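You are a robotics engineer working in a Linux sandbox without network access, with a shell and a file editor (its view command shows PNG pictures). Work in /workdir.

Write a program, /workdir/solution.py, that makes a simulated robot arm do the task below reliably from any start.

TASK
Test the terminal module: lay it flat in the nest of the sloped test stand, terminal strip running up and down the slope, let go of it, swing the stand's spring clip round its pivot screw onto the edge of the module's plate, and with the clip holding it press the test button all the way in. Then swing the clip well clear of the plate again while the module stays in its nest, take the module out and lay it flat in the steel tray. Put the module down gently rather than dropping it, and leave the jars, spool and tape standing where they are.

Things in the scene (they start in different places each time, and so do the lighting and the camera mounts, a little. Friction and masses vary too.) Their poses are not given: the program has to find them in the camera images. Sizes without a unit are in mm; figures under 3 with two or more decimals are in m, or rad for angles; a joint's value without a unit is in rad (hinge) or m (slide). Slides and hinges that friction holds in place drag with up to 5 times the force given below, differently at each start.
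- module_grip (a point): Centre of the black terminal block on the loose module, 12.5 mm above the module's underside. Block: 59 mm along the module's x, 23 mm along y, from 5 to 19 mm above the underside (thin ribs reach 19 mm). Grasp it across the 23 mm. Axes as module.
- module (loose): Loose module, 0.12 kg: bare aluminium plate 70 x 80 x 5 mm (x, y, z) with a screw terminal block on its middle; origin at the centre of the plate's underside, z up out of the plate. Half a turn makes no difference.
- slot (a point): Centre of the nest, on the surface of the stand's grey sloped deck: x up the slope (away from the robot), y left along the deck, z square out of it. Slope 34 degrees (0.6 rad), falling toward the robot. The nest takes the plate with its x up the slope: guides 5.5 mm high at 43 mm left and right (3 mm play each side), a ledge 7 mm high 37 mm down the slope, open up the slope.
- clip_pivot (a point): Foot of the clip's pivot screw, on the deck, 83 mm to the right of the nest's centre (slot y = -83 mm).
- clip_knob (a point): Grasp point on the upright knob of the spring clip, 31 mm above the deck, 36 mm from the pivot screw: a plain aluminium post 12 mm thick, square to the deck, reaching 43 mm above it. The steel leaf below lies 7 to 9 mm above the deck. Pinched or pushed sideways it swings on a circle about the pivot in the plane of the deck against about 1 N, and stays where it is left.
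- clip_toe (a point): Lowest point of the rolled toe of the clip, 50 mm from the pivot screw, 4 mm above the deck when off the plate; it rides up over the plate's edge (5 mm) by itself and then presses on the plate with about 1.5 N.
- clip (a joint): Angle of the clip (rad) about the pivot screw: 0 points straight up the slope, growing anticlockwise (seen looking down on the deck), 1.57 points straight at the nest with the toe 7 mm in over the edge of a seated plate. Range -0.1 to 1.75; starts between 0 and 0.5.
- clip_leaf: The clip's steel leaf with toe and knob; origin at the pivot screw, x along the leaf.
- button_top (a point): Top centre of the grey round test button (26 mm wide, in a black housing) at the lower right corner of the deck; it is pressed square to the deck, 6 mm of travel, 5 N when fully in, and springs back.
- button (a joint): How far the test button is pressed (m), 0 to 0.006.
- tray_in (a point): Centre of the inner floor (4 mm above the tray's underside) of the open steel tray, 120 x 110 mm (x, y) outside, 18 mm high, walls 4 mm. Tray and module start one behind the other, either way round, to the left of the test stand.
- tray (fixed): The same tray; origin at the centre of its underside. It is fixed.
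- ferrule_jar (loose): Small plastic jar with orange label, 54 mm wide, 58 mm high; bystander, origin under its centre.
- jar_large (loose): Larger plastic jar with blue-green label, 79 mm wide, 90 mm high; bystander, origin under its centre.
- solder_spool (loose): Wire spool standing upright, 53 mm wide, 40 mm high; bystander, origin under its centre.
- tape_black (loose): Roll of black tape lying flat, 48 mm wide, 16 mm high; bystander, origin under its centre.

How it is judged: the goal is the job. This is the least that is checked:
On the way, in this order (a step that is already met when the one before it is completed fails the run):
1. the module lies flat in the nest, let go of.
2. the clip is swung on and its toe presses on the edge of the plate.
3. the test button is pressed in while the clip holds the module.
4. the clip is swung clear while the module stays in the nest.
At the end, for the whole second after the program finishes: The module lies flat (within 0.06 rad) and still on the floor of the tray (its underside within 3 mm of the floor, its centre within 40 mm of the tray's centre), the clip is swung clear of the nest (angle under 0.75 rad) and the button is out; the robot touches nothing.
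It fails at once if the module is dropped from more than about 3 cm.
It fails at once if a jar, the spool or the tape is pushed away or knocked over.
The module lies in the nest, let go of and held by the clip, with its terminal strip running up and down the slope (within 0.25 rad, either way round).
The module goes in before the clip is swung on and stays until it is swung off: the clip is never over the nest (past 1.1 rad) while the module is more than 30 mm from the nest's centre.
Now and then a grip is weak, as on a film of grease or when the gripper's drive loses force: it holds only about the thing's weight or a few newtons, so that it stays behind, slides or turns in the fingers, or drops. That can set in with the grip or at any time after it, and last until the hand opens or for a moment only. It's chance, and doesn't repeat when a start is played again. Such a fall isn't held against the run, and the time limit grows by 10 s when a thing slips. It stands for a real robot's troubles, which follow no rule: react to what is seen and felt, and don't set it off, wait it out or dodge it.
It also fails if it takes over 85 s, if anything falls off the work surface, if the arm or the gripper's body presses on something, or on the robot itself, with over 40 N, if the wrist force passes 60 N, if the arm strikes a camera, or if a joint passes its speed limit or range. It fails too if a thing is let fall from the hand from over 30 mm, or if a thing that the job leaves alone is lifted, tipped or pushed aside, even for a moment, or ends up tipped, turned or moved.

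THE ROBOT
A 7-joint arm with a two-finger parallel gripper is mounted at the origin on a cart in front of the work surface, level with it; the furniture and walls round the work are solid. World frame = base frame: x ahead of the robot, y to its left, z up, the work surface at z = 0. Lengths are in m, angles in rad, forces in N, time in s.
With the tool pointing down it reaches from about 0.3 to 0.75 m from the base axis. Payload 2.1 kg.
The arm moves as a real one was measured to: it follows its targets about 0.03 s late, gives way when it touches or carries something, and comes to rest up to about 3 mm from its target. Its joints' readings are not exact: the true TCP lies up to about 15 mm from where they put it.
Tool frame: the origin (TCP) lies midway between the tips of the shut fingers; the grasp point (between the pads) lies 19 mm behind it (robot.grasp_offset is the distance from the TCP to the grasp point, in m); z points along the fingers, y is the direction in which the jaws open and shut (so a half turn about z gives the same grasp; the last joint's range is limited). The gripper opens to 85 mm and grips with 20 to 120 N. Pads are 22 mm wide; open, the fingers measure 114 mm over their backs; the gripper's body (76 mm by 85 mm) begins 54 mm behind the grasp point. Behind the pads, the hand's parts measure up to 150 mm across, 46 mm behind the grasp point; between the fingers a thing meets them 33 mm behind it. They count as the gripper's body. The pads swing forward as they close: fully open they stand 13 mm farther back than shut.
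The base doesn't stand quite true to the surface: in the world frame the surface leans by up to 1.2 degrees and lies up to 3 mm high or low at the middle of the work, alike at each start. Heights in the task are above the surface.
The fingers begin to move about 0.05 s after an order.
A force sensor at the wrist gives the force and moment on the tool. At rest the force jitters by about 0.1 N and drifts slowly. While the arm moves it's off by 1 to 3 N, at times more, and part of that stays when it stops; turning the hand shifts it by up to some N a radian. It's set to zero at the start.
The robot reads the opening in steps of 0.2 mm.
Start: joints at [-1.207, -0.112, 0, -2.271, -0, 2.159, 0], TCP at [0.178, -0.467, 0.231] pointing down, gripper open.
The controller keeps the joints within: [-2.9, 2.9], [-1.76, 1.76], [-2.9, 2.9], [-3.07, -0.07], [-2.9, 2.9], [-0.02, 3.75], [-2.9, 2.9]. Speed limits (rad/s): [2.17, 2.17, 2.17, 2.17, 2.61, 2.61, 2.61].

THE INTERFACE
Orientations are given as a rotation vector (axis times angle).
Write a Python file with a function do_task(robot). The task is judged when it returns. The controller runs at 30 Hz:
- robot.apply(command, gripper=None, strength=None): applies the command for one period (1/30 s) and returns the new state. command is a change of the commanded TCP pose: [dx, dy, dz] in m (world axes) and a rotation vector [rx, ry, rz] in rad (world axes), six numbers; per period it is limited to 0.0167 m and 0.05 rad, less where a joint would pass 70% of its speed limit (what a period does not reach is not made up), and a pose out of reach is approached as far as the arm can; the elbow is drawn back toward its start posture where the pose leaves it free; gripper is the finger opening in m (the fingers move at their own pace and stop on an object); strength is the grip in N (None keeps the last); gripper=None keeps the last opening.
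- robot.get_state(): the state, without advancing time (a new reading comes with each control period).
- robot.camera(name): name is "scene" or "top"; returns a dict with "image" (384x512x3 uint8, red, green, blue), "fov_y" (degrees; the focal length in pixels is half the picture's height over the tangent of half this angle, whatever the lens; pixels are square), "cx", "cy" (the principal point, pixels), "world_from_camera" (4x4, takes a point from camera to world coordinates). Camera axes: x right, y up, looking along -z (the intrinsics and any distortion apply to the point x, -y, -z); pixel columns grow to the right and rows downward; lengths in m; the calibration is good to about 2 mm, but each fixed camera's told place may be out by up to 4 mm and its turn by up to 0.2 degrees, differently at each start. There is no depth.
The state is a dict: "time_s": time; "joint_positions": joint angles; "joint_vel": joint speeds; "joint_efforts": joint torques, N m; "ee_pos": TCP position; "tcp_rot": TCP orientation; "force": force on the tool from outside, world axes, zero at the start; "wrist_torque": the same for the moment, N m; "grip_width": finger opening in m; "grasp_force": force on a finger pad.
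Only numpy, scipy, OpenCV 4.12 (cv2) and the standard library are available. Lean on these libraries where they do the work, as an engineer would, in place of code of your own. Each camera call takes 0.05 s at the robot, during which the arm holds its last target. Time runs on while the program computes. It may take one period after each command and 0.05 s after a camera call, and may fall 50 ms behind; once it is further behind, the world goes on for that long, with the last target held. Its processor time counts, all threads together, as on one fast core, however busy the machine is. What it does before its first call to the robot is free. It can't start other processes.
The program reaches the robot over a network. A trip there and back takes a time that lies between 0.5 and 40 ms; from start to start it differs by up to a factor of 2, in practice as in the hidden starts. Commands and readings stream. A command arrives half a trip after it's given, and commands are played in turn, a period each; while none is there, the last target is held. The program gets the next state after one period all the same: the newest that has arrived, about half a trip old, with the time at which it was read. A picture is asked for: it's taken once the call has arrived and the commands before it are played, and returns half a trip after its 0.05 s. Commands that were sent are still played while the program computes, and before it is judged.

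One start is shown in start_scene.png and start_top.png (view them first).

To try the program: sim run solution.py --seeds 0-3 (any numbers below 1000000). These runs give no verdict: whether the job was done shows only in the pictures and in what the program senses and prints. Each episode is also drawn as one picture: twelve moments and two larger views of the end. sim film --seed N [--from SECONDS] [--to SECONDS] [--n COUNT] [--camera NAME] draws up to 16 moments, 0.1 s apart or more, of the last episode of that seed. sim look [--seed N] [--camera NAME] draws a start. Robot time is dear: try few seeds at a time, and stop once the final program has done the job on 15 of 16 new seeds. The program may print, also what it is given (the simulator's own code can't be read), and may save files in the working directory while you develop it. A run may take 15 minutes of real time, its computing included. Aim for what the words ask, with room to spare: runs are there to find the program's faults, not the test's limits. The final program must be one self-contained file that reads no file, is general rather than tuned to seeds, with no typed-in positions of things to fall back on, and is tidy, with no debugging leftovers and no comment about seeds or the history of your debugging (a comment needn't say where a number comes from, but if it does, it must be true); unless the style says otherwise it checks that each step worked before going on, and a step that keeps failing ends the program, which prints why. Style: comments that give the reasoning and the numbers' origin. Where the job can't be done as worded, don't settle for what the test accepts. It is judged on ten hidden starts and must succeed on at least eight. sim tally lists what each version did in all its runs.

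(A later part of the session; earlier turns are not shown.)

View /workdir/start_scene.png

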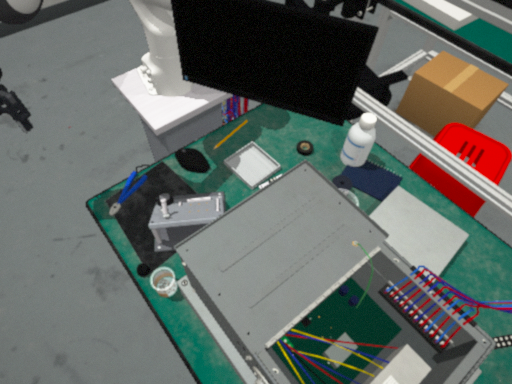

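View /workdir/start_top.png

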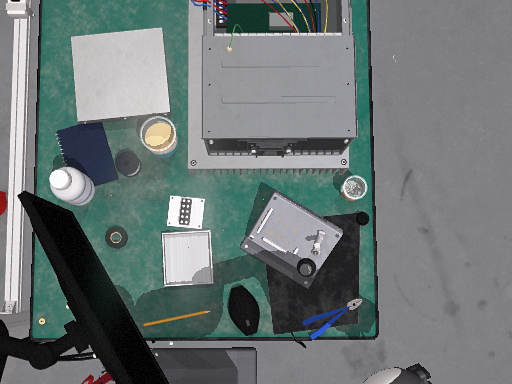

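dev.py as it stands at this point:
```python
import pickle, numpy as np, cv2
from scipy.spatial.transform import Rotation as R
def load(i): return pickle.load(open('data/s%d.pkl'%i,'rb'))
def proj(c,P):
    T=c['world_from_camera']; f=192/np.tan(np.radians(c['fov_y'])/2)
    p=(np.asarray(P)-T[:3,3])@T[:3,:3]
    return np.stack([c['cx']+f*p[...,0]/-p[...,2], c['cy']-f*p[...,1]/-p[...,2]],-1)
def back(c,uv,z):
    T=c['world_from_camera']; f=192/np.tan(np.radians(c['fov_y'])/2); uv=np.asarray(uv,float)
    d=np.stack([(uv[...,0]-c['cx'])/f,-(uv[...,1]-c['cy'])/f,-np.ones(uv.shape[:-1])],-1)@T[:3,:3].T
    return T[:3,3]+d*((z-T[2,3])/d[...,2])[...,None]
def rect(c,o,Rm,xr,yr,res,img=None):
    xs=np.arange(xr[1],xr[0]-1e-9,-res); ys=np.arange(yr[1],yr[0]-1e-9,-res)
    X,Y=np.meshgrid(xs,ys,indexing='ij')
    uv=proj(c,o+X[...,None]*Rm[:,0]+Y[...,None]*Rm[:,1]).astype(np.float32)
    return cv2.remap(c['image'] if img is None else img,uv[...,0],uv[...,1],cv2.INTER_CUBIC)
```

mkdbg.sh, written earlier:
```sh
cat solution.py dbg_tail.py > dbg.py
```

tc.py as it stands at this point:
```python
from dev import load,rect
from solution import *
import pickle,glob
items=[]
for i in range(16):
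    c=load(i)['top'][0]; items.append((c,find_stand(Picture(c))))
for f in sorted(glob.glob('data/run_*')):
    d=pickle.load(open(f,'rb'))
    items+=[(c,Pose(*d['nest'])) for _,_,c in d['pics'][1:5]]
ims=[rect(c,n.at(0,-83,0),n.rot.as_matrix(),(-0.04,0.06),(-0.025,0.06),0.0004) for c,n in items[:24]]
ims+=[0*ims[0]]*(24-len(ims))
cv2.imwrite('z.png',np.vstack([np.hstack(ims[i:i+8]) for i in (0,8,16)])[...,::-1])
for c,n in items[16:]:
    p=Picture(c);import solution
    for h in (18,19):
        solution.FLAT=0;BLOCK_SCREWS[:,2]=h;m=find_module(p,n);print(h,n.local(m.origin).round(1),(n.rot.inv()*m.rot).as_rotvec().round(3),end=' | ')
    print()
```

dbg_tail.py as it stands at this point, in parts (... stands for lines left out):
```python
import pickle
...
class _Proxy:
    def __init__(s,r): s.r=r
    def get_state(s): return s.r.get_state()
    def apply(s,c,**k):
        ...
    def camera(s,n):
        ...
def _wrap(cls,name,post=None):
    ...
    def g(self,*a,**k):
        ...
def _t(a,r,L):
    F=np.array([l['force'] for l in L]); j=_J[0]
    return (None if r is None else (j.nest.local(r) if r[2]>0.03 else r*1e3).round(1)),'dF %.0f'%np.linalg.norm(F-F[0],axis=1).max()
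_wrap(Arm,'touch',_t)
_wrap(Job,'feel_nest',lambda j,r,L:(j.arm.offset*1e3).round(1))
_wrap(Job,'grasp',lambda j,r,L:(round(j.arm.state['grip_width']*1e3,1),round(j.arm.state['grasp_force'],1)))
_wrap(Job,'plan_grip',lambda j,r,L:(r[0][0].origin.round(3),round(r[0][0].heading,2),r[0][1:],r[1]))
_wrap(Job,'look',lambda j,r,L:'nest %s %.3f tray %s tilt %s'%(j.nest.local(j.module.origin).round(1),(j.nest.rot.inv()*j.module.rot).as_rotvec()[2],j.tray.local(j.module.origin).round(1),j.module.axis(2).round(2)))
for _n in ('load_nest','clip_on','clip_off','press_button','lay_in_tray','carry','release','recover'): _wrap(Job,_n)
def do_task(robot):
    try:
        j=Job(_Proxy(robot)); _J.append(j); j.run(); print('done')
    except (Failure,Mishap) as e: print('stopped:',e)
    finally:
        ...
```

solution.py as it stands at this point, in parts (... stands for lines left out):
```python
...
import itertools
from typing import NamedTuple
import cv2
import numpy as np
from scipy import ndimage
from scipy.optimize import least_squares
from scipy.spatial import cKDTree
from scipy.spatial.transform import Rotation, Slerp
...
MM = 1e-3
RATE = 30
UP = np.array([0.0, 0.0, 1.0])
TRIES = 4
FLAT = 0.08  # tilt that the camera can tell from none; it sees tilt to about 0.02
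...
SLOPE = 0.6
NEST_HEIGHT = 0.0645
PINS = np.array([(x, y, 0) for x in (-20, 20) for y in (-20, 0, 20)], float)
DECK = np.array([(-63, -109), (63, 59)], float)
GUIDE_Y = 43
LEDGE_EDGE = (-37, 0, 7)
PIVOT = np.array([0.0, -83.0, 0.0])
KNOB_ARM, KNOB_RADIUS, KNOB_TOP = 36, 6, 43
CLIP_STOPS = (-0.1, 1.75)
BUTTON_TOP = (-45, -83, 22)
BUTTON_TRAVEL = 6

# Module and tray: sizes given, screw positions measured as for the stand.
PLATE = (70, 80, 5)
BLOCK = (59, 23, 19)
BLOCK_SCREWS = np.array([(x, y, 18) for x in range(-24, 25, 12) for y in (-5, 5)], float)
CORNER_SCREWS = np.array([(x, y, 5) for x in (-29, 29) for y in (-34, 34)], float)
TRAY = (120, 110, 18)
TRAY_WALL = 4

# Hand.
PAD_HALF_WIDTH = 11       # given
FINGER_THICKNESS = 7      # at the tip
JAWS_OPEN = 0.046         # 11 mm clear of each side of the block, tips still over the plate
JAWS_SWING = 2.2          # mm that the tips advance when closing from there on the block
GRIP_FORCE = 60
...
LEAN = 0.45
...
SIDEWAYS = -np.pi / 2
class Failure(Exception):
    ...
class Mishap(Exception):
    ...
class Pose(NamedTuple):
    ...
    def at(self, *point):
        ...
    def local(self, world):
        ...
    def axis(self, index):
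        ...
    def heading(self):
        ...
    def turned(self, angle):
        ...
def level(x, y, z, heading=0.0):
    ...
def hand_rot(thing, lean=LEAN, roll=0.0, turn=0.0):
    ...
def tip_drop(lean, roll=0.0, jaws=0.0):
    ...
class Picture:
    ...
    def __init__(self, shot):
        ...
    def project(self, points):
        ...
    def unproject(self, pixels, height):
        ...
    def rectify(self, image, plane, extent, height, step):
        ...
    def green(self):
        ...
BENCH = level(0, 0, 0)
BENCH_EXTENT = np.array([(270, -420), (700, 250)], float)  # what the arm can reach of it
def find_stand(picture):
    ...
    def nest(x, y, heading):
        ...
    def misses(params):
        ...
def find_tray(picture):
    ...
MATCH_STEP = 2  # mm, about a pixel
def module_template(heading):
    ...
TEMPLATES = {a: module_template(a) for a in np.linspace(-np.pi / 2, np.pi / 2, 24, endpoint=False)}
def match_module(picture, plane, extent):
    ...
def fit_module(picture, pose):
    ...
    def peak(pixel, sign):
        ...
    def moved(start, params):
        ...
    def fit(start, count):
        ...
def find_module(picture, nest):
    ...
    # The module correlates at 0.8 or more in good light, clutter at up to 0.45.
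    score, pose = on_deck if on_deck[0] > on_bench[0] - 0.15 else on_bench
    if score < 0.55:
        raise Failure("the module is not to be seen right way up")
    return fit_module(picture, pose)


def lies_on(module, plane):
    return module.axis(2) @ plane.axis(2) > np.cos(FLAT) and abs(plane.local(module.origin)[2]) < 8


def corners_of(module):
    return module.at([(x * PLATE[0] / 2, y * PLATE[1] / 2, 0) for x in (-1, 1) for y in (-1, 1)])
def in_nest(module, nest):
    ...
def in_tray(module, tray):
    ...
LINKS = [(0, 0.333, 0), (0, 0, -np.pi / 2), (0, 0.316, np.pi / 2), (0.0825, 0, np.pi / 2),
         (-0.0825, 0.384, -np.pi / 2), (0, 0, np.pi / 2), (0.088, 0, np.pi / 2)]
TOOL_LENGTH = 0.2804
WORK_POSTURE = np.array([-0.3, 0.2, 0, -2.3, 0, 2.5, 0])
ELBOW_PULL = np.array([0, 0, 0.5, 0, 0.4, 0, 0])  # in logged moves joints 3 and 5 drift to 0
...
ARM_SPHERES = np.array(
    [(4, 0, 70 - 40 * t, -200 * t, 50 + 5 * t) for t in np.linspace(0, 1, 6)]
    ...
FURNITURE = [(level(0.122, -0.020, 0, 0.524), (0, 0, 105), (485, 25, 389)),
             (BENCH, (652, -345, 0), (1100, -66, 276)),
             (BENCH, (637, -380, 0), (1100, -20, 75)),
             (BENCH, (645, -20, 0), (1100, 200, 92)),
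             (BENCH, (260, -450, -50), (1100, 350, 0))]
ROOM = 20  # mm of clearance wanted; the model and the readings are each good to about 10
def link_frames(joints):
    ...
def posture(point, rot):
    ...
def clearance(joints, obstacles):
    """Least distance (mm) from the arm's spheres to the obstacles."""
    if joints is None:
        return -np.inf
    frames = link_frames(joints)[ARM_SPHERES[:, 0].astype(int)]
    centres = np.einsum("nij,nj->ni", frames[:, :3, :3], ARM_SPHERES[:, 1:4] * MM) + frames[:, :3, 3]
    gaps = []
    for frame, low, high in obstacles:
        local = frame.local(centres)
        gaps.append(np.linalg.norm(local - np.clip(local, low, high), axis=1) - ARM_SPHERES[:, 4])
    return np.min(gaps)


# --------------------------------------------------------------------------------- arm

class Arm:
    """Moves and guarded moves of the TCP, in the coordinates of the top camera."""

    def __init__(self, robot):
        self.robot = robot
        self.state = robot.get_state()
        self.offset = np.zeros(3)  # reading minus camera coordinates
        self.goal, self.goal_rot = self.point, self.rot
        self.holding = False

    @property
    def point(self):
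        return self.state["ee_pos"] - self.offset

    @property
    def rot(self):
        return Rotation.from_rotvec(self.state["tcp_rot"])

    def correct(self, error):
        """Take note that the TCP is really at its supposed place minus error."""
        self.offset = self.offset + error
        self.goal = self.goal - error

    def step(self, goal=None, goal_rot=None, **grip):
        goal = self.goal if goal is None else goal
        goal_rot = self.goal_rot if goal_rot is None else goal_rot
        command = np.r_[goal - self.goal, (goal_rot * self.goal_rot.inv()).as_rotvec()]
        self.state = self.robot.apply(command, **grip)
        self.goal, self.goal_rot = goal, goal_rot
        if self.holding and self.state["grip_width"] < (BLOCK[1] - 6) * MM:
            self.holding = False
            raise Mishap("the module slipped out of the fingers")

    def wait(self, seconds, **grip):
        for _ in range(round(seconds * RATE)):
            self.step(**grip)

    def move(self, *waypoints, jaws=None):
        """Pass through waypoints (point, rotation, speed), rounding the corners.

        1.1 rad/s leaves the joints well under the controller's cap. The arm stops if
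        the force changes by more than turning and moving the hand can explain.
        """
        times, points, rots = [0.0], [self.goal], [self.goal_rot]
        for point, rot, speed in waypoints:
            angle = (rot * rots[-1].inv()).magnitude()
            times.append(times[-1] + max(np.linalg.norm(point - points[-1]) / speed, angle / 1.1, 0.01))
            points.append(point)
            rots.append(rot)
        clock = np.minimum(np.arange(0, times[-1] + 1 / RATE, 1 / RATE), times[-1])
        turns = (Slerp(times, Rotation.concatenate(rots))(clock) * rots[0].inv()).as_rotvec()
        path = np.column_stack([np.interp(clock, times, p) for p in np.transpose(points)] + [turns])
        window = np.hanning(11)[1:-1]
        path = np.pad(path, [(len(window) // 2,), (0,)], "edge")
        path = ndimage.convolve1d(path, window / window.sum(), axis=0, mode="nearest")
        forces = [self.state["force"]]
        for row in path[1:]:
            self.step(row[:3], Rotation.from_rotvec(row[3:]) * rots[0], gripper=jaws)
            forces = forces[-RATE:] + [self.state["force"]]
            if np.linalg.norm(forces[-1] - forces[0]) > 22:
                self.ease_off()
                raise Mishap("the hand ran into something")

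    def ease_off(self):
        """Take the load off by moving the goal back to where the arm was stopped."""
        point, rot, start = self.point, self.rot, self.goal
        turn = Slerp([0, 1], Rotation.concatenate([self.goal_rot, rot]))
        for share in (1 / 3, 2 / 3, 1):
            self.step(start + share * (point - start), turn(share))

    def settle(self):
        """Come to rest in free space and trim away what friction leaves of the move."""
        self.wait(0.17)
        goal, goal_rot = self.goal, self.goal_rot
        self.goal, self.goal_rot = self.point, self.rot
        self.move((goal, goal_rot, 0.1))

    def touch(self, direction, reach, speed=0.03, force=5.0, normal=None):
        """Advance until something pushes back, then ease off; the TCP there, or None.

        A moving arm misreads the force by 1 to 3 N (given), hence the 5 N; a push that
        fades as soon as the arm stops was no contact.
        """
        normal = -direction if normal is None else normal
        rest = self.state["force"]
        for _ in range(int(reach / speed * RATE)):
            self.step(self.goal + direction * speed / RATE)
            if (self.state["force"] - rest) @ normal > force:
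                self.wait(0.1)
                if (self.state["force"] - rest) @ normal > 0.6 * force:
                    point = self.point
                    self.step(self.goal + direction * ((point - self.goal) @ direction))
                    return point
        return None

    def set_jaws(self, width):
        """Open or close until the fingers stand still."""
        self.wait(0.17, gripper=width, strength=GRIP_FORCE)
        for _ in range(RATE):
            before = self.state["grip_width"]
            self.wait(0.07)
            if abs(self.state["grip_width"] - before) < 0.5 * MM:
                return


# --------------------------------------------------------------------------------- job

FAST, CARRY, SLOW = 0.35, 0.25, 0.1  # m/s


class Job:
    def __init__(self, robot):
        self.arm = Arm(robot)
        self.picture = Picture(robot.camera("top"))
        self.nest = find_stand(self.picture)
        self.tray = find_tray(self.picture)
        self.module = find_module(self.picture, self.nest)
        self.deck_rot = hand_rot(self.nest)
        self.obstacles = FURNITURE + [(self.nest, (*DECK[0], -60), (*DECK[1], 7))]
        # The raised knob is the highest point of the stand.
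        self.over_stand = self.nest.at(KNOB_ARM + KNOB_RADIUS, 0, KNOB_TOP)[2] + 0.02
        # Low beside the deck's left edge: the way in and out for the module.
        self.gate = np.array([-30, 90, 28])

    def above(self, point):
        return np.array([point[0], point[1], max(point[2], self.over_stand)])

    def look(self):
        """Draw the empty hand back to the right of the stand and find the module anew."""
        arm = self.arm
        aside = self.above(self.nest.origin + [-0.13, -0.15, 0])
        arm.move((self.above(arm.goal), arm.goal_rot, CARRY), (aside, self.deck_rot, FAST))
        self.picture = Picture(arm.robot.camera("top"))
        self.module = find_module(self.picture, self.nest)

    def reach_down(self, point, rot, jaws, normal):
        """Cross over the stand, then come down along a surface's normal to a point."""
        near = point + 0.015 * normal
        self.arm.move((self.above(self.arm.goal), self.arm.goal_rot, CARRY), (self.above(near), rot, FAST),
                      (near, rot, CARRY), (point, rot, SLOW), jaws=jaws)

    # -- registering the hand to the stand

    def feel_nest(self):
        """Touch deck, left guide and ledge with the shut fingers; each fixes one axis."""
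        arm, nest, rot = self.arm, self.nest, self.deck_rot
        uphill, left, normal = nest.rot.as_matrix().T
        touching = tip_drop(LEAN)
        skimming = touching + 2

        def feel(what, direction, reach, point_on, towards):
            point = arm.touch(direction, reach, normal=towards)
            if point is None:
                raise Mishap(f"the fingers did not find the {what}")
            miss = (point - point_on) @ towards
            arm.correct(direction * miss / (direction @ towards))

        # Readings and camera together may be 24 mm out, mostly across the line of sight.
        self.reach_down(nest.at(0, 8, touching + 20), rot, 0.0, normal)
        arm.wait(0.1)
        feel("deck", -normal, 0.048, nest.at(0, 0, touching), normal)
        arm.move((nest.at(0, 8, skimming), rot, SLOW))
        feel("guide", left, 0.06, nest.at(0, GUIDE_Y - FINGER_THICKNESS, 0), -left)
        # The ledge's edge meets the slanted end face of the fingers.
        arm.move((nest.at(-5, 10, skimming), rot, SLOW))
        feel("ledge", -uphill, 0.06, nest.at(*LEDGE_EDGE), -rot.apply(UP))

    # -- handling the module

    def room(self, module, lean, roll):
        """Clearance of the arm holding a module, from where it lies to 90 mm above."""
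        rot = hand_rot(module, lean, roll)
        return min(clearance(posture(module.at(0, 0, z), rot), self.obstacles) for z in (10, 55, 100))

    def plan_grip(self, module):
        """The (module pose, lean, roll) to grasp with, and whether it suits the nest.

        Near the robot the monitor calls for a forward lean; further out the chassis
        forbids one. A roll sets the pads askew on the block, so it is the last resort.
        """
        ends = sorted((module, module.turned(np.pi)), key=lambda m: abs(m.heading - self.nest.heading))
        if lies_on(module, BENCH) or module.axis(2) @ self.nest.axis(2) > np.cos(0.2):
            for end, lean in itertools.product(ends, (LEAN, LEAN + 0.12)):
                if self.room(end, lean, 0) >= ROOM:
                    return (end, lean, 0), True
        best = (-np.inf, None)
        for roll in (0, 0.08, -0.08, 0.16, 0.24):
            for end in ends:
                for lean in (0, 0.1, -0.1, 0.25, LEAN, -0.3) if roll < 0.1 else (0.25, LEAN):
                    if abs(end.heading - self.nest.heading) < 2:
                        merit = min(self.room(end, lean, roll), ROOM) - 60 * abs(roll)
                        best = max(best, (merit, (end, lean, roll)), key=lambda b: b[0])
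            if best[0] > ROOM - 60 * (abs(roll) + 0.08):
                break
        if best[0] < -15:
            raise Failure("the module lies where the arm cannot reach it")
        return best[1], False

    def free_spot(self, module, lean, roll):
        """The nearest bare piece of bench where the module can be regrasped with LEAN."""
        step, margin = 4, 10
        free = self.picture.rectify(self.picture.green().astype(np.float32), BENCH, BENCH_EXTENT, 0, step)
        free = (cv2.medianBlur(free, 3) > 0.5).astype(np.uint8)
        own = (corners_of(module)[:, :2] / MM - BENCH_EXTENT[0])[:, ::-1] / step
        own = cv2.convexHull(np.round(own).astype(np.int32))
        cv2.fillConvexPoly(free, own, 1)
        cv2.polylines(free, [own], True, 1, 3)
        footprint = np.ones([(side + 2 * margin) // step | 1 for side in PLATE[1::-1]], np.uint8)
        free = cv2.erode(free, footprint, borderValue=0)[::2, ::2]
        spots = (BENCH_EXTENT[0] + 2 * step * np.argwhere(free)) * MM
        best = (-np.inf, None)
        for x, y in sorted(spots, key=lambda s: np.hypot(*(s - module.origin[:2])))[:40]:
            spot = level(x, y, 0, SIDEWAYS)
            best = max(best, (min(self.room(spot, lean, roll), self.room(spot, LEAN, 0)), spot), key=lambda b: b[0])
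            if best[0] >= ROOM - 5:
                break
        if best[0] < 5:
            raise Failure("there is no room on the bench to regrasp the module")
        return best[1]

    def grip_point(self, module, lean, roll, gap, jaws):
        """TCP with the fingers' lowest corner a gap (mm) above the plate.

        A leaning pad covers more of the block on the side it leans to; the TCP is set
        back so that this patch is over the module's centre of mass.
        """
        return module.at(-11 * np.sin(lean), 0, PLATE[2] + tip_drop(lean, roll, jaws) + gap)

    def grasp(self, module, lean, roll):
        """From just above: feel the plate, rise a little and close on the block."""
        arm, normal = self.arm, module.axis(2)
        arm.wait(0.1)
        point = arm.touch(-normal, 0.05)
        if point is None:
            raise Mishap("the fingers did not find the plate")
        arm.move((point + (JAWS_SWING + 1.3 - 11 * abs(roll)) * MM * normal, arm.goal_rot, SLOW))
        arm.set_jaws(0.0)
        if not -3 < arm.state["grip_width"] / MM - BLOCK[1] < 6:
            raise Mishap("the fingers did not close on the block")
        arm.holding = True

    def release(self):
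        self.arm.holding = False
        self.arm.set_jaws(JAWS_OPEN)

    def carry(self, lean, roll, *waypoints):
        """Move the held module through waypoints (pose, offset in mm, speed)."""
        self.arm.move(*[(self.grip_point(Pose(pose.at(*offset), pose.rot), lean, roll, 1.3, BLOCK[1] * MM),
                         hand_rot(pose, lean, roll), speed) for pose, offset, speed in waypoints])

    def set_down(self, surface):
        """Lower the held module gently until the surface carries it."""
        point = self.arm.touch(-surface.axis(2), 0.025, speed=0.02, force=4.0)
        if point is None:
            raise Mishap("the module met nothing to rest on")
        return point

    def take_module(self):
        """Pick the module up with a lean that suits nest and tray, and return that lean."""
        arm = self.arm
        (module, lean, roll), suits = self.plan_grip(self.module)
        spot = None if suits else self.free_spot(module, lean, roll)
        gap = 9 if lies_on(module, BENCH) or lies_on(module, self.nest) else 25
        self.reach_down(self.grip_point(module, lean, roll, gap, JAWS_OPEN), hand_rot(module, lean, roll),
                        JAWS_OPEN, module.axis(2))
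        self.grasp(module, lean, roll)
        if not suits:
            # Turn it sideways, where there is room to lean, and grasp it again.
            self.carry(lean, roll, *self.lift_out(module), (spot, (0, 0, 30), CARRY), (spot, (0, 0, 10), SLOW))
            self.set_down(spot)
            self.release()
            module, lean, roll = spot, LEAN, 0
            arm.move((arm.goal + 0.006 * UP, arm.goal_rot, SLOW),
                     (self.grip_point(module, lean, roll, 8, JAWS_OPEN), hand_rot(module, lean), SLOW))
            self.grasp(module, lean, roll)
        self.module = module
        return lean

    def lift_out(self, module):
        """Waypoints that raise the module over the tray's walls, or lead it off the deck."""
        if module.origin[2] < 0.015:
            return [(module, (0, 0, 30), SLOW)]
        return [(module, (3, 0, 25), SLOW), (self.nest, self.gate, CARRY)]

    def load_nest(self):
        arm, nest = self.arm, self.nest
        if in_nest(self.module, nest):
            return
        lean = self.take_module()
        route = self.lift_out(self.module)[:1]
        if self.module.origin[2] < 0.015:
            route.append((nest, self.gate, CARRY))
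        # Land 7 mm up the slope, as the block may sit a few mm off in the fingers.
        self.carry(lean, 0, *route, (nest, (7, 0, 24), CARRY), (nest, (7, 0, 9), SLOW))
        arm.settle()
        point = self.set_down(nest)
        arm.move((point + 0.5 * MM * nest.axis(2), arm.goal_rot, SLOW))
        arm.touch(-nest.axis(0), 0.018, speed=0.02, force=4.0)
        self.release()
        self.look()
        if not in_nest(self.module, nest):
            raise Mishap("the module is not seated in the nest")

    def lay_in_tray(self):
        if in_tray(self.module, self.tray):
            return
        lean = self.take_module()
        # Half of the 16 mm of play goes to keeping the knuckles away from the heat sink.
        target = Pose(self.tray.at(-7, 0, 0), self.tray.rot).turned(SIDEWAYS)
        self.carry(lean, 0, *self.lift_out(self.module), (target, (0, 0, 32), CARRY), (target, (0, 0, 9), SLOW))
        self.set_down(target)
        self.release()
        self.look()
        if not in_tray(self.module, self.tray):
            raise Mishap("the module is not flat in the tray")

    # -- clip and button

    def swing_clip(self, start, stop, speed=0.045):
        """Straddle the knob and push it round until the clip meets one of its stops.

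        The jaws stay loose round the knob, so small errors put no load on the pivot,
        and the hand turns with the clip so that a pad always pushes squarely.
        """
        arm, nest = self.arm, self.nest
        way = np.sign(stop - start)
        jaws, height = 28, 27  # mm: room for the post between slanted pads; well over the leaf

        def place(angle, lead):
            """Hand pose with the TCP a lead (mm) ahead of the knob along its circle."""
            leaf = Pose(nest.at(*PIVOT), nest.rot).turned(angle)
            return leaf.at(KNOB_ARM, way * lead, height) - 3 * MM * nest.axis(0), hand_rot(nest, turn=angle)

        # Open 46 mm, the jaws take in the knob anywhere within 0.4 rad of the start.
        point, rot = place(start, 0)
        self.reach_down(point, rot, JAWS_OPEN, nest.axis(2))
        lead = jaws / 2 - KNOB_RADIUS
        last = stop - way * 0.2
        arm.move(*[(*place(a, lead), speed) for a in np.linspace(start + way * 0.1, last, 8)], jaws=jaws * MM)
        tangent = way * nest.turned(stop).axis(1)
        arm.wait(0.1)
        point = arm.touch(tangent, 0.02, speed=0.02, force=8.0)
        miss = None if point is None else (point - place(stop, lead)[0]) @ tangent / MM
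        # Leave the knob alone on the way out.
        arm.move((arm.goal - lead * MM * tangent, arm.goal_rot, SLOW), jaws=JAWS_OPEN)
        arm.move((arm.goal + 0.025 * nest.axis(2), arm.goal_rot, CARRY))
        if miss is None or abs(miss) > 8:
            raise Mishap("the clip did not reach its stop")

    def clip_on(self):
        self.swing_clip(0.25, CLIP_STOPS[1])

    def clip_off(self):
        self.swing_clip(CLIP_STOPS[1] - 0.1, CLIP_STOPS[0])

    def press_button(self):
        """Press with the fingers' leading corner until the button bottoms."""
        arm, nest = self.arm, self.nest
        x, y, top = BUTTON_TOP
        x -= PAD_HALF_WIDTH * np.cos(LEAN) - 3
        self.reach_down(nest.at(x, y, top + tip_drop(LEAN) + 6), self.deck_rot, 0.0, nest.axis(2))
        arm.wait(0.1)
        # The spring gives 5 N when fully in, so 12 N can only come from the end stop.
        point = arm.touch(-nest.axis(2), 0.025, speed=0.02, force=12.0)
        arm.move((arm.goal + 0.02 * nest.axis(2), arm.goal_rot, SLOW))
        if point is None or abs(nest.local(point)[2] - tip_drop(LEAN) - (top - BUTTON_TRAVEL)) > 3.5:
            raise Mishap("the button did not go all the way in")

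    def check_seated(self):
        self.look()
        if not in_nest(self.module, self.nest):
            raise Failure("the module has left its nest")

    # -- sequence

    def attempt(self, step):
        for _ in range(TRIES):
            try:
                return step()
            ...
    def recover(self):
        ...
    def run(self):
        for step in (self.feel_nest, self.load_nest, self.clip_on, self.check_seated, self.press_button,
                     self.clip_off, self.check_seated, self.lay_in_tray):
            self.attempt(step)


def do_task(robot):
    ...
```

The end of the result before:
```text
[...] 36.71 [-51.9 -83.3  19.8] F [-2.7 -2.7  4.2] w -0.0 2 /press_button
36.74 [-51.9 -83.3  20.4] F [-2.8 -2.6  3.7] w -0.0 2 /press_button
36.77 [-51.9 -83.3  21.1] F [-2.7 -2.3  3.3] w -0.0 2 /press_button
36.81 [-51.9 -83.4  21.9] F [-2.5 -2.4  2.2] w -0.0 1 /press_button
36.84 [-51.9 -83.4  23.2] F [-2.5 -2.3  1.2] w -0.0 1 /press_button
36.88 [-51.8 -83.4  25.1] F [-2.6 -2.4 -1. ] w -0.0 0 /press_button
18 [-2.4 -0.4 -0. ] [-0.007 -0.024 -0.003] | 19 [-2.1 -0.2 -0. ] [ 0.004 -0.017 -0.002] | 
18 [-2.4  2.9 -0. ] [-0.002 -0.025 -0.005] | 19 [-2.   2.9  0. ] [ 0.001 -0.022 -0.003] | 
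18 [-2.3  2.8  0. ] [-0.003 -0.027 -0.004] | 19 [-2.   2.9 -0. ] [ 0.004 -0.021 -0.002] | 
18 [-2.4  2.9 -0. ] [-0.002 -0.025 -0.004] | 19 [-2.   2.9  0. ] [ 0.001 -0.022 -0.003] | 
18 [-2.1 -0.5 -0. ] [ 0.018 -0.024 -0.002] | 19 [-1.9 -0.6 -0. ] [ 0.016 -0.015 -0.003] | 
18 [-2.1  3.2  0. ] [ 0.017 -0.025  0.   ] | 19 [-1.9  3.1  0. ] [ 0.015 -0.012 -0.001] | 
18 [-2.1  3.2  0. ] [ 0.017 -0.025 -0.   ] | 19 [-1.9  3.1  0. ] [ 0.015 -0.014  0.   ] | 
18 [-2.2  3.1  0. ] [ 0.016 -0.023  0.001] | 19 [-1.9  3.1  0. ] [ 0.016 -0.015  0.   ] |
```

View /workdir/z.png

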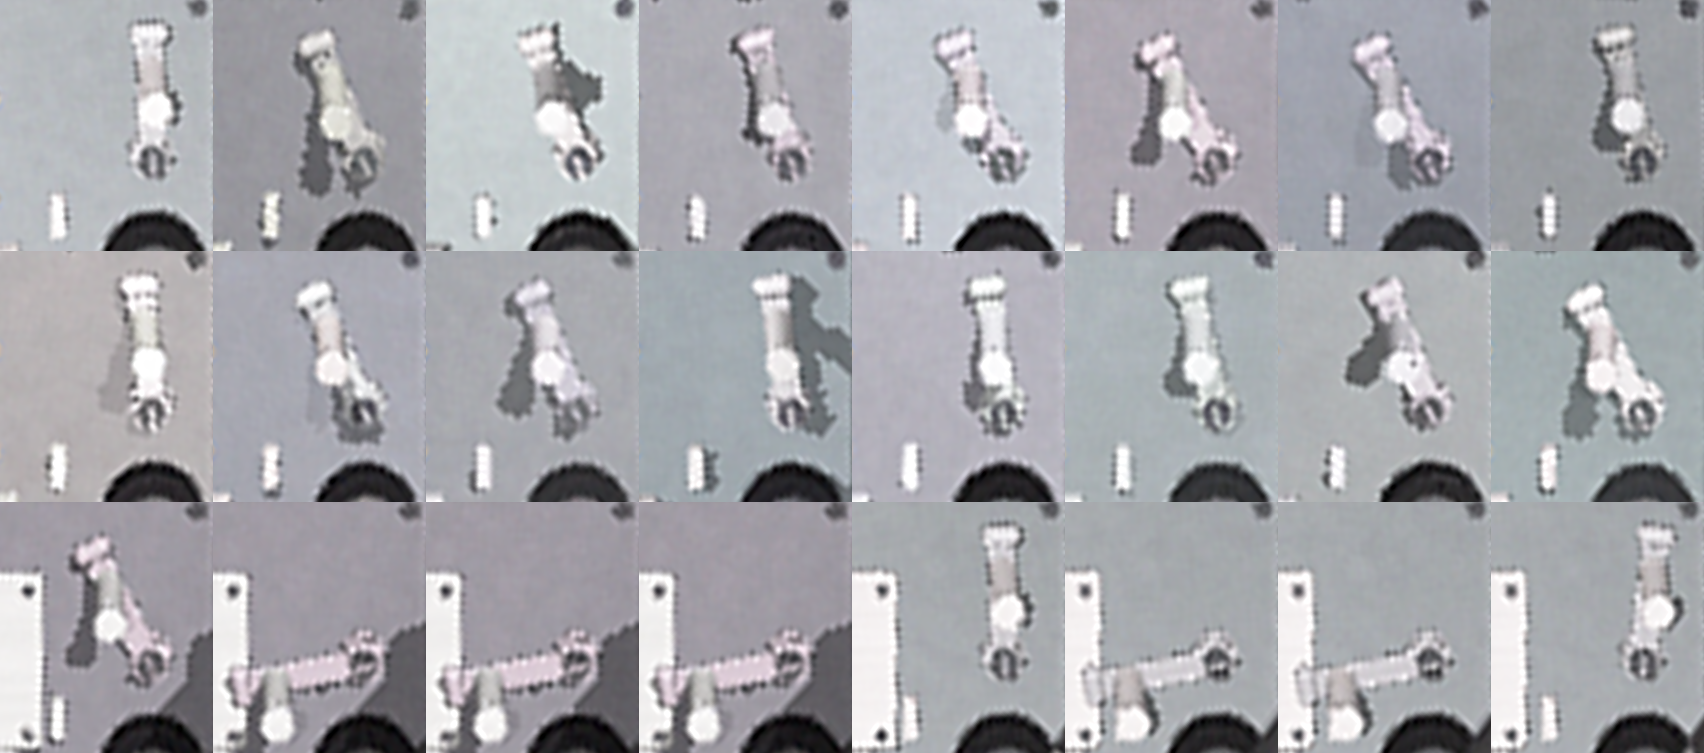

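```bash
cd /workdir; python3 - <<'E'
s=open('solution.py').read()
s=s.replace("BUTTON_TOP = (-45, -83, 22)","BUTTON_TOP = (-46, -83, 19.5)  # its height was felt")
s=s.replace("(x, y, 18) for x in range","(x, y, 19) for x in range")
s=s.replace('''def lies_on(module''','''def clip_frame(nest, angle):
    return Pose(nest.at(*PIVOT), nest.rot).turned(angle)


def find_clip(picture, nest):
    """Angle of the clip: where knob top, leaf and toe are brighter than their surroundings.

    Comparing each part with what lies just round it makes shadows harmless.
    """
    def grid(xs, ys, z):
        return np.array(list(itertools.product(xs, ys, [z])), float)

    def rings(*radii):
        return np.array([(KNOB_ARM + r * np.cos(a), r * np.sin(a), KNOB_TOP)
                         for r in radii for a in np.arange(16) * np.pi / 8])

    along = range(12, 31, 3)
    parts = [(2, rings(2, 4.5), rings(8.5, 10.5)),
             (1, grid(along, (-3, 0, 3), 9), grid(along, (-12, -10, 10, 12), 9)),
             (1, grid((49, 51), (-5, -2, 2, 5), 9), grid((46, 50, 54, 58), (-14, -11, 11, 14), 9))]
    light = np.log(picture.rgb.mean(axis=2) + 10)
    angles = np.arange(*CLIP_RANGE, 0.025)
    frames = [clip_frame(nest, angle) for angle in angles]

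    def sample(points):
        pixels = picture.project(np.array([frame.at(points) for frame in frames]))
        return cv2.remap(light, pixels.astype(np.float32), None, cv2.INTER_LINEAR)

    score = sum(weight * np.clip(np.percentile(sample(inside), 25, axis=1)
                                 - np.percentile(sample(around), 55, axis=1), 0, 0.3)
                for weight, inside, around in parts)
    score = ndimage.gaussian_filter1d(score, 1.5, mode="nearest")
    find_clip.score=(angles,score)
    if score.max() < 0.1:
        raise Failure("the clip is not to be seen")
    return angles[score.argmax()]


def lies_on(module''')
s=s.replace("CLIP_STOPS = (-0.1, 1.75)","CLIP_RANGE = (-0.1, 1.76)\nCLIP_ON, CLIP_OFF = np.pi / 2, 0.15")
open('solution.py','w').write(s)
E
cat > tc.py <<'E'
from dev import load,rect
from solution import *
import pickle,glob
items=[]
for i in range(16):
    c=load(i)['top'][0]; items.append((c,find_stand(Picture(c))))
for f in sorted(glob.glob('data/run_*')):
    d=pickle.load(open(f,'rb'))
    items+=[(c,Pose(*d['nest'])) for _,_,c in d['pics'][1:5]]
rng=np.random.default_rng(0);ims=[]
for c,n in items:
    p=Picture(c);a=find_clip(p,n);A,S=find_clip.score
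    errs=[]
    for k in range(30):
        q=Picture(c);u=p.project(n.at(rng.uniform(-30,50),rng.uniform(-90,-40),0));t=rng.uniform(0,6.28)
        v,w=np.mgrid[:384,:512];q.rgb*=np.where((w-u[0])*np.cos(t)+(v-u[1])*np.sin(t)>0,.55,1)[...,None]
        try: errs.append(abs(find_clip(q,n)-a))
        except Failure: errs.append(9)
    print('%.2f score %.2f rival %.2f'%(a,S.max(),S[abs(A-a)>0.4].max()),np.sort(errs)[-4:].round(2))
    im=rect(c,n.at(0,-83,0),n.rot.as_matrix(),(-0.04,0.06),(-0.025,0.06),0.0004)
    for P in ((36,0,43),(50,0,9)):
        u=p.project(clip_frame(n,a).at(*P)); ray=p.unproject(u[None],0)[0]-p.eye; t=((n.origin-p.eye)@n.axis(2))/(ray@n.axis(2)); l=n.local(p.eye+t*ray)
        cv2.circle(im,(int((60-l[1]-83)/.4),int((60-l[0])/.4)),3,(255,0,0),-1)
    ims.append(im)
ims=ims[-24:]
cv2.imwrite('z.png',np.vstack([np.hstack(ims[i:i+8]) for i in (0,8,16)])[...,::-1])
E
python3 tc.py
```

View /workdir/z.png

```text
0.02 score 0.90 rival 0.01 [0.02 0.02 0.02 0.02]
0.37 score 0.92 rival 0.01 [0.03 0.03 0.03 0.05]
0.32 score 0.45 rival 0.01 [0.05 0.05 0.1  0.2 ]
0.27 score 0.81 rival 0.01 [0.02 0.02 0.02 0.03]
0.40 score 0.63 rival 0.00 [0.05 0.05 0.05 0.05]
0.47 score 0.95 rival 0.02 [0.03 0.03 0.03 0.03]
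0.47 score 0.93 rival 0.01 [0.03 0.03 0.03 0.05]
0.20 score 0.77 rival 0.01 [0.03 0.03 0.03 0.03]
0.07 score 1.02 rival 0.06 [0.02 0.02 0.02 0.05]
0.40 score 0.89 rival 0.01 [0.03 0.03 0.05 0.05]
0.37 score 0.88 rival 0.16 [0.03 0.03 0.03 0.05]
0.15 score 0.96 rival 0.01 [0.02 0.02 0.02 0.02]
0.10 score 0.90 rival 0.16 [0.02 0.02 0.05 0.05]
0.20 score 0.93 rival 0.04 [0.03 0.03 0.03 0.05]
0.35 score 0.80 rival 0.02 [0.03 0.03 0.05 0.08]
0.45 score 1.07 rival 0.07 [0.03 0.03 0.03 0.12]
0.47 score 0.98 rival 0.01 [0.03 0.03 0.03 0.03]
1.75 score 0.86 rival 0.22 [0.05 0.05 0.05 0.07]
1.75 score 0.87 rival 0.22 [0.   0.03 0.03 0.07]
1.75 score 0.86 rival 0.21 [0.05 0.07 0.07 0.1 ]
0.02 score 0.98 rival 0.01 [0.02 0.02 0.02 0.05]
1.75 score 0.77 rival 0.03 [0.   0.   0.03 0.07]
1.75 score 0.77 rival 0.03 [0.   0.   0.07 0.12]
-0.10 score 0.95 rival 0.01 [0. 0. 0. 0.]
```

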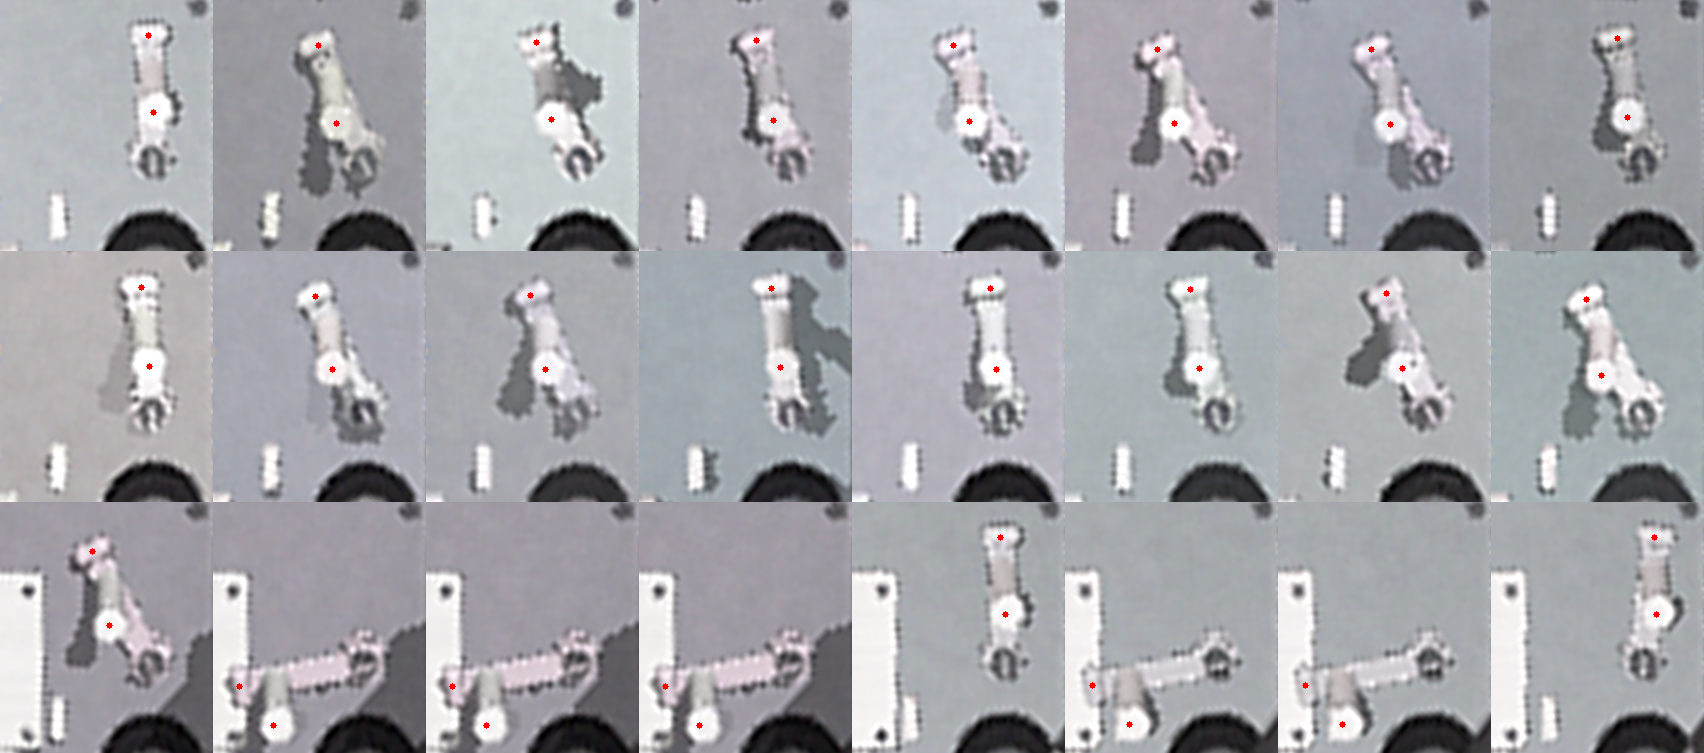

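```bash
cd /workdir; python3 - <<'E'
s=open('solution.py').read()
s=s.replace("    find_clip.score=(angles,score)\n","").replace("if score.max() < 0.1:","if score.max() < 0.15:  # the clip scores 0.45 or more, bare deck about 0")
a=s.index("    def swing_clip"); b=s.index("    def press_button")
s=s[:a]+'''    def swing_clip(self, target):
        """Straddle the knob and push it round with the inside of one pad, then look.

        Pushing leaves the knob free to turn and to rise as the toe climbs the plate.
        The hand turns with the clip, so the pad always pushes squarely.
        """
        arm, nest = self.arm, self.nest
        way = np.sign(target - self.clip)
        jaws = 38  # mm; the post takes up to 24 between the slanted pads

        def pushing(angle, gap=0):
            """Hand pose with the pushing pad a gap (mm) behind the knob."""
            rot = hand_rot(nest, turn=angle)
            # Going off, the pad overhangs the post and meets its top edge first.
            overhang = (KNOB_TOP - KNOB_GRIP) * np.tan(LEAN) * np.sin(angle) if way < 0 else 0
            pad = clip_frame(nest, angle).at(KNOB_ARM, -way * (KNOB_RADIUS + overhang + gap), KNOB_GRIP)
            return pad - rot.apply([0, way * jaws / 2 * MM, 0]), rot

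        point, rot = pushing(self.clip, gap=8)
        self.reach_down(point, rot, jaws * MM, -rot.apply(UP))
        # The arm gives way about 1.5 mm (0.04 rad) to the clip's drag.
        end = target + 0.04 * way
        arm.move(*[(*pushing(angle), 0.04) for angle in np.linspace(self.clip, end, 10)])
        arm.wait(0.1)
        point, rot = pushing(end, gap=8)
        arm.move((point, rot, SLOW), (point - 0.02 * rot.apply(UP), rot, SLOW))
        self.look()
        if not in_nest(self.module, nest):
            raise Failure("the module has left its nest")

    def clip_on(self):
        # Within 0.2 rad the toe is 3 mm or more in, even with the plate at the far guide.
        self.swing_clip(CLIP_ON)
        if abs(self.clip - CLIP_ON) > 0.2:
            raise Mishap("the clip is not on the plate")

    def clip_off(self):
        self.swing_clip(CLIP_OFF)
        if self.clip > 0.5:
            raise Mishap("the clip is not clear of the nest")

'''+s[b:]
a=s.index("    def check_seated"); b=s.index("    # -- sequence")
s=s[:a]+s[b:]
s=s.replace('''(self.feel_nest, self.load_nest, self.clip_on, self.check_seated, self.press_button,
                     self.clip_off, self.check_seated, self.lay_in_tray)''','''(self.feel_nest, self.load_nest, self.clip_on, self.press_button, self.clip_off,
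                     self.lay_in_tray)''')
s=s.replace("KNOB_ARM, KNOB_RADIUS, KNOB_TOP = 36, 6, 43","KNOB_ARM, KNOB_RADIUS, KNOB_GRIP, KNOB_TOP = 36, 6, 31, 43")
s=s.replace('''        self.module = find_module(self.picture, self.nest)
        self.deck_rot''','''        self.module = find_module(self.picture, self.nest)
        self.clip = find_clip(self.picture, self.nest)
        self.deck_rot''')
s=s.replace('''        arm.move((self.above(arm.goal), arm.goal_rot, CARRY), (aside, self.deck_rot, FAST))
        self.picture = Picture(arm.robot.camera("top"))
        self.module = find_module(self.picture, self.nest)
''','''        # Leaning to the right takes the forearm out of the camera's way too.
        rot = Rotation.from_euler("x", 0.3) * self.deck_rot
        arm.move((self.above(arm.goal), arm.goal_rot, CARRY), (aside, rot, FAST))
        self.picture = Picture(arm.robot.camera("top"))
        self.module = find_module(self.picture, self.nest)
        self.clip = find_clip(self.picture, self.nest)
''').replace("and find the module anew","and see module and clip anew")
open('solution.py','w').write(s)
s=open('dbg_tail.py').read()
s=s.replace("'nest %s %.3f tray %s tilt %s'%(","'clip %.2f nest %s %.3f tray %s tilt %s'%(j.clip,")
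open('dbg_tail.py','w').write(s)
E
sh mkdbg.sh; time sim run dbg.py --seeds 0,5,6,9
```

```text
seed 0: ran (46.82 s, 0.82 s of it while the program computed)
  peaks (forces smoothed over 0.04 s; joint_speed as a share of its limit): {'wrist_N': 12.22, 'joint_speed': 0.69}
  printed:
      2.9 /feel_nest/touch (array([-0.1,  6.8,  7.7]), 'dF 22')
      4.6 /feel_nest/touch (array([ 0.4, 38.9,  7.1]), 'dF 7')
      6.3 /feel_nest/touch (array([-29.1,  10.1,   6.8]), 'dF 8')
      6.3 /feel_nest [ 5.2 -1.5  6.7]
      6.3 /load_nest/plan_grip (array([0.559, 0.011, 0.   ]), np.float64(0.16), (0, 0), False)
      9.2 /load_nest/grasp/touch (array([559. ,  10.2,   3.3]), 'dF 15')
      9.9 /load_nest/grasp (21.3, 64.9)
     12.8 /load_nest/touch (array([557.7,  -4.7,   8.5]), 'dF 5')
     14.8 /load_nest/grasp/touch (array([5.58e+02, 5.00e-01, 6.60e+00]), 'dF 8')
     15.5 /load_nest/grasp (21.1, 62.7)
     18.6 /load_nest/touch (array([ 1.1, -1. , 12.1]), 'dF 6')
     19.7 /load_nest/touch (array([-8.3, -1.2, 12.9]), 'dF 5')
     21.2 /load_nest/look clip 0.02 nest [-2.1 -0.8 -0. ] 0.001 tray [  94.6 -233.3   59.3] tilt [-0.37  0.43  0.83]
     26.8 /clip_on/look clip 1.30 nest [-2.2  2.9  0. ] 0.003 tray [  97.  -230.6   59.3] tilt [-0.37  0.43  0.83]
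    clip_on: the clip is not on the plate
     27.4 /recover/look clip 1.30 nest [-2.2  2.9  0. ] 0.003 tray [  97.  -230.6   59.3] tilt [-0.37  0.43  0.83]
     32.7 /clip_on/look clip 1.30 nest [-2.2  2.9  0. ] 0.003 tray [  97.  -230.6   59.3] tilt [-0.37  0.43  0.83]
    clip_on: the clip is not on the plate
     33.4 /recover/look clip 1.30 nest [-2.2  2.9  0. ] 0.003 tray [  97.  -230.6   59.3] tilt [-0.37  0.43  0.83]
     38.7 /clip_on/look clip 1.30 nest [-2.2  2.9  0. ] 0.003 tray [  97.  -230.6   59.3] tilt [-0.37  0.43  0.83]
    clip_on: the clip is not on the plate
     39.3 /recover/look clip 1.32 nest [-2.2  2.9  0. ] 0.003 tray [  97.  -230.6   59.3] tilt [-0.37  0.43  0.83]
     44.6 /clip_on/look clip 1.30 nest [-2.2  2.9  0. ] 0.003 tray [  97.  -230.6   59.3] tilt [-0.37  0.43  0.83]
    clip_on: the clip is not on the plate
     45.3 /recover/look clip 1.32 nest [-2.2  2.9  0. ] 0.003 tray [  97.  -230.6   59.3] tilt [-0.37  0.43  0.83]
    stopped: clip_on went wrong 4 times
    log 3750369 min clearance (10, 14.5, '/load_nest/grasp/touch') min q1 -0.78
seed 5: ran (41.1 s, 0.82 s of it while the program computed)
  peaks (forces smoothed over 0.04 s; joint_speed as a share of its limit): {'wrist_N': 12.79, 'joint_speed': 0.64}
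  printed:
      3.0 /feel_nest/touch (array([-0.1,  6.8,  6.3]), 'dF 23')
      4.8 /feel_nest/touch (array([ 0.5, 41.6,  7.2]), 'dF 9')
      6.5 /feel_nest/touch (array([-26.3,   9.9,   6.6]), 'dF 9')
      6.5 /feel_nest [ 9.2 -1.1  6.8]
      6.5 /load_nest/plan_grip (array([ 0.421, -0.022,  0.   ]), np.float64(-0.32), (0.45, 0), True)
      9.3 /load_nest/grasp/touch (array([415.3, -21.6,   3.2]), 'dF 10')
     10.0 /load_nest/grasp (21.1, 62.2)
     13.0 /load_nest/touch (array([ 1.3, -0.7, 11.9]), 'dF 9')
     14.0 /load_nest/touch (array([-4.8, -0.5, 13.1]), 'dF 6')
     15.5 /load_nest/look clip 0.47 nest [-2.3 -0.2 -0. ] -0.003 tray [ -16.1 -218.3   59.2] tilt [-0.41  0.39  0.83]
     20.9 /clip_on/look clip 1.32 nest [-2.3  2.9 -0. ] -0.004 tray [ -14.2 -215.9   59.2] tilt [-0.41  0.39  0.83]
    clip_on: the clip is not on the plate
     21.5 /recover/look clip 1.35 nest [-2.3  2.9 -0. ] -0.002 tray [ -14.2 -216.    59.2] tilt [-0.41  0.39  0.83]
     26.8 /clip_on/look clip 1.27 nest [-2.3  2.9 -0. ] -0.004 tray [ -14.2 -215.9   59.2] tilt [-0.41  0.39  0.83]
    clip_on: the clip is not on the plate
     27.5 /recover/look clip 1.30 nest [-2.3  2.9 -0. ] -0.003 tray [ -14.2 -216.    59.2] tilt [-0.41  0.39  0.83]
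     32.8 /clip_on/look clip 1.30 nest [-2.3  2.9 -0. ] -0.004 tray [ -14.2 -215.9   59.2] tilt [-0.41  0.39  0.83]
    clip_on: the clip is not on the plate
     33.5 /recover/look clip 1.30 nest [-2.3  2.9 -0. ] -0.003 tray [ -14.2 -216.    59.2] tilt [-0.41  0.39  0.83]
     38.8 /clip_on/look clip 1.30 nest [-2.4  2.9 -0. ] -0.004 tray [ -14.2 -215.9   59.2] tilt [-0.41  0.39  0.83]
    clip_on: the clip is not on the plate
     39.5 /recover/look clip 1.30 nest [-2.3  2.9 -0. ] -0.003 tray [ -14.2 -216.    59.2] tilt [-0.41  0.39  0.83]
    stopped: clip_on went wrong 4 times
    log 3525984 min clearance (42, 3.0, '/feel_nest/touch') min q1 -0.73
seed 6: ran (41.24 s, 0.81 s of it while the program computed)
  peaks (forces smoothed over 0.04 s; joint_speed as a share of its limit): {'wrist_N': 13.68, 'joint_speed': 0.64}
  printed:
      2.9 /feel_nest/touch (array([-0.2,  7.1,  7.6]), 'dF 23')
      4.6 /feel_nest/touch (array([ 0.4, 40.8,  7.2]), 'dF 6')
      6.3 /feel_nest/touch (array([-29.1,   9.8,   6.6]), 'dF 9')
      6.3 /feel_nest [6.4 0.6 6.3]
      6.3 /load_nest/plan_grip (array([ 0.445, -0.009,  0.   ]), np.float64(-0.12), (0.45, 0), True)
      9.2 /load_nest/grasp/touch (array([440. ,  -9.3,   4.2]), 'dF 10')
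      9.9 /load_nest/grasp (21.1, 62.4)
     13.0 /load_nest/touch (array([ 1.2, -0.4, 11.6]), 'dF 8')
     14.1 /load_nest/touch (array([-6.3, -0.4, 12.7]), 'dF 6')
     15.6 /load_nest/look clip 0.47 nest [-2.5 -0.2 -0. ] 0.002 tray [ -75.3 -184.    59.1] tilt [-0.42  0.38  0.83]
     20.9 /clip_on/look clip 1.30 nest [-2.5  2.8  0. ] 0.004 tray [ -73.1 -181.9   59.1] tilt [-0.42  0.38  0.83]
    clip_on: the clip is not on the plate
     21.6 /recover/look clip 1.30 nest [-2.4  2.8 -0. ] 0.002 tray [ -73.  -181.9   59.1] tilt [-0.42  0.38  0.83]
     26.9 /clip_on/look clip 1.32 nest [-2.5  2.8 -0. ] 0.004 tray [ -73.1 -181.9   59.1] tilt [-0.42  0.38  0.83]
    clip_on: the clip is not on the plate
     27.6 /recover/look clip 1.32 nest [-2.4  2.8  0. ] 0.002 tray [ -73.1 -181.9   59.1] tilt [-0.42  0.38  0.83]
     32.9 /clip_on/look clip 1.32 nest [-2.4  2.8  0. ] 0.002 tray [ -73.1 -181.9   59.1] tilt [-0.42  0.38  0.83]
    clip_on: the clip is not on the plate
     33.6 /recover/look clip 1.32 nest [-2.5  2.8 -0. ] 0.002 tray [ -73.1 -181.9   59.1] tilt [-0.42  0.38  0.83]
     38.9 /clip_on/look clip 1.32 nest [-2.5  2.7  0. ] 0.002 tray [ -73.1 -182.    59.1] tilt [-0.42  0.38  0.83]
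    clip_on: the clip is not on the plate
     39.6 /recover/look clip 1.32 nest [-2.5  2.8 -0. ] 0.002 tray [ -73.1 -181.9   59.1] tilt [-0.42  0.38  0.83]
    stopped: clip_on went wrong 4 times
    log 3612687 min clearance (36, 9.1, '/load_nest/grasp/touch') min q1 -0.79
seed 9: ran (60.39 s, 1.18 s of it while the program computed)
  peaks (forces smoothed over 0.04 s; joint_speed as a share of its limit): {'wrist_N': 13.1, 'joint_speed': 0.63}
  printed:
      2.9 /feel_nest/touch (array([-0.3,  7. ,  8.5]), 'dF 22')
      4.6 /feel_nest/touch (array([ 0.4, 35.9,  7.2]), 'dF 7')
      6.4 /feel_nest/touch (array([-30.2,   9.5,   6.6]), 'dF 9')
      6.4 /feel_nest [ 2.3 -1.8  6.5]
      6.4 /load_nest/plan_grip (array([0.444, 0.011, 0.   ]), np.float64(0.29), (0.45, 0.08), False)
      9.5 /load_nest/grasp/touch (array([438.5,   8.8,   5.8]), 'dF 9')
     10.2 /load_nest/grasp (21.1, 61.0)
    load_nest: the module slipped out of the fingers
     12.9 /recover/look clip 0.40 nest [-202.8  145.4   60.6] 0.897 tray [-110.3   13.9   -4. ] tilt [0. 0. 1.]
     12.9 /load_nest/plan_grip (array([0.443, 0.008, 0.   ]), np.float64(0.3), (0.45, 0.08), False)
     16.0 /load_nest/grasp/touch (array([438.3,   5.4,   5.8]), 'dF 10')
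     16.7 /load_nest/grasp (21.1, 61.0)
    load_nest: the module slipped out of the fingers
     19.4 /recover/look clip 0.40 nest [-201.1  142.5   59.4] 0.909 tray [-110.    10.3   -4. ] tilt [0. 0. 1.]
     19.4 /load_nest/plan_grip (array([0.443, 0.004, 0.   ]), np.float64(0.31), (0.45, 0.08), False)
     22.6 /load_nest/grasp/touch (array([438.2,   1.7,   5.8]), 'dF 10')
     23.3 /load_nest/grasp (21.1, 61.0)
     26.7 /load_nest/touch (array([437.3,   7.9,   9.3]), 'dF 7')
     28.2 /load_nest/grasp/touch (array([437.8,   8.1,   4.1]), 'dF 10')
     28.9 /load_nest/grasp (21.1, 61.8)
     32.3 /load_nest/touch (array([ 0.8, -0.7, 12.3]), 'dF 8')
     33.2 /load_nest/touch (array([-5.7, -0.8, 13.3]), 'dF 6')
     34.7 /load_nest/look clip 0.40 nest [-2.2 -0.  -0. ] 0.001 tray [  -8.8 -211.4   59.2] tilt [-0.46  0.33  0.83]
     40.1 /clip_on/look clip 1.30 nest [-2.4  2.9 -0. ] 0.003 tray [  -7.5 -208.8   59.2] tilt [-0.46  0.33  0.83]
    clip_on: the clip is not on the plate
     40.8 /recover/look clip 1.30 nest [-2.3  2.8  0. ] 0.002 tray [  -7.5 -208.8   59.2] tilt [-0.46  0.33  0.83]
     46.1 /clip_on/look clip 1.30 nest [-2.4  2.8 -0. ] -0.001 tray [  -7.6 -208.8   59.1] tilt [-0.46  0.33  0.83]
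    clip_on: the clip is not on the plate
     46.8 /recover/look clip 1.30 nest [-2.5  2.8 -0. ] 0.000 tray [  -7.6 -208.8   59.1] tilt [-0.46  0.33  0.83]
     52.1 /clip_on/look clip 1.30 nest [-2.5  2.8 -0. ] -0.001 tray [  -7.6 -208.8   59.1] tilt [-0.46  0.33  0.83]
    clip_on: the clip is not on the plate
     52.7 /recover/look clip 1.30 nest [-2.5  2.8 -0. ] -0.001 tray [  -7.6 -208.8   59.1] tilt [-0.46  0.33  0.83]
     58.1 /clip_on/look clip 1.30 nest [-2.5  2.8 -0. ] -0.001 tray [  -7.6 -208.8   59.1] tilt [-0.46  0.33  0.83]
    clip_on: the clip is not on the plate
     58.8 /recover/look clip 1.30 nest [-2.5  2.8 -0. ] -0.001 tray [  -7.6 -208.8   59.1] tilt [-0.46  0.33  0.83]
    stopped: clip_on went wrong 4 times
    log 3489778 min clearance (28, 10.8, '/recover/release') min q1 -0.79
seed 0 drawn, picture: /workdir/pics/film_25_0.png
seed 5 drawn, picture: /workdir/pics/film_25_5.png
seed 6 drawn, picture: /workdir/pics/film_25_6.png
seed 9 drawn, picture: /workdir/pics/film_25_9.png
4 run

real	2m4.448s
user	0m0.026s
sys	0m0.013s
```

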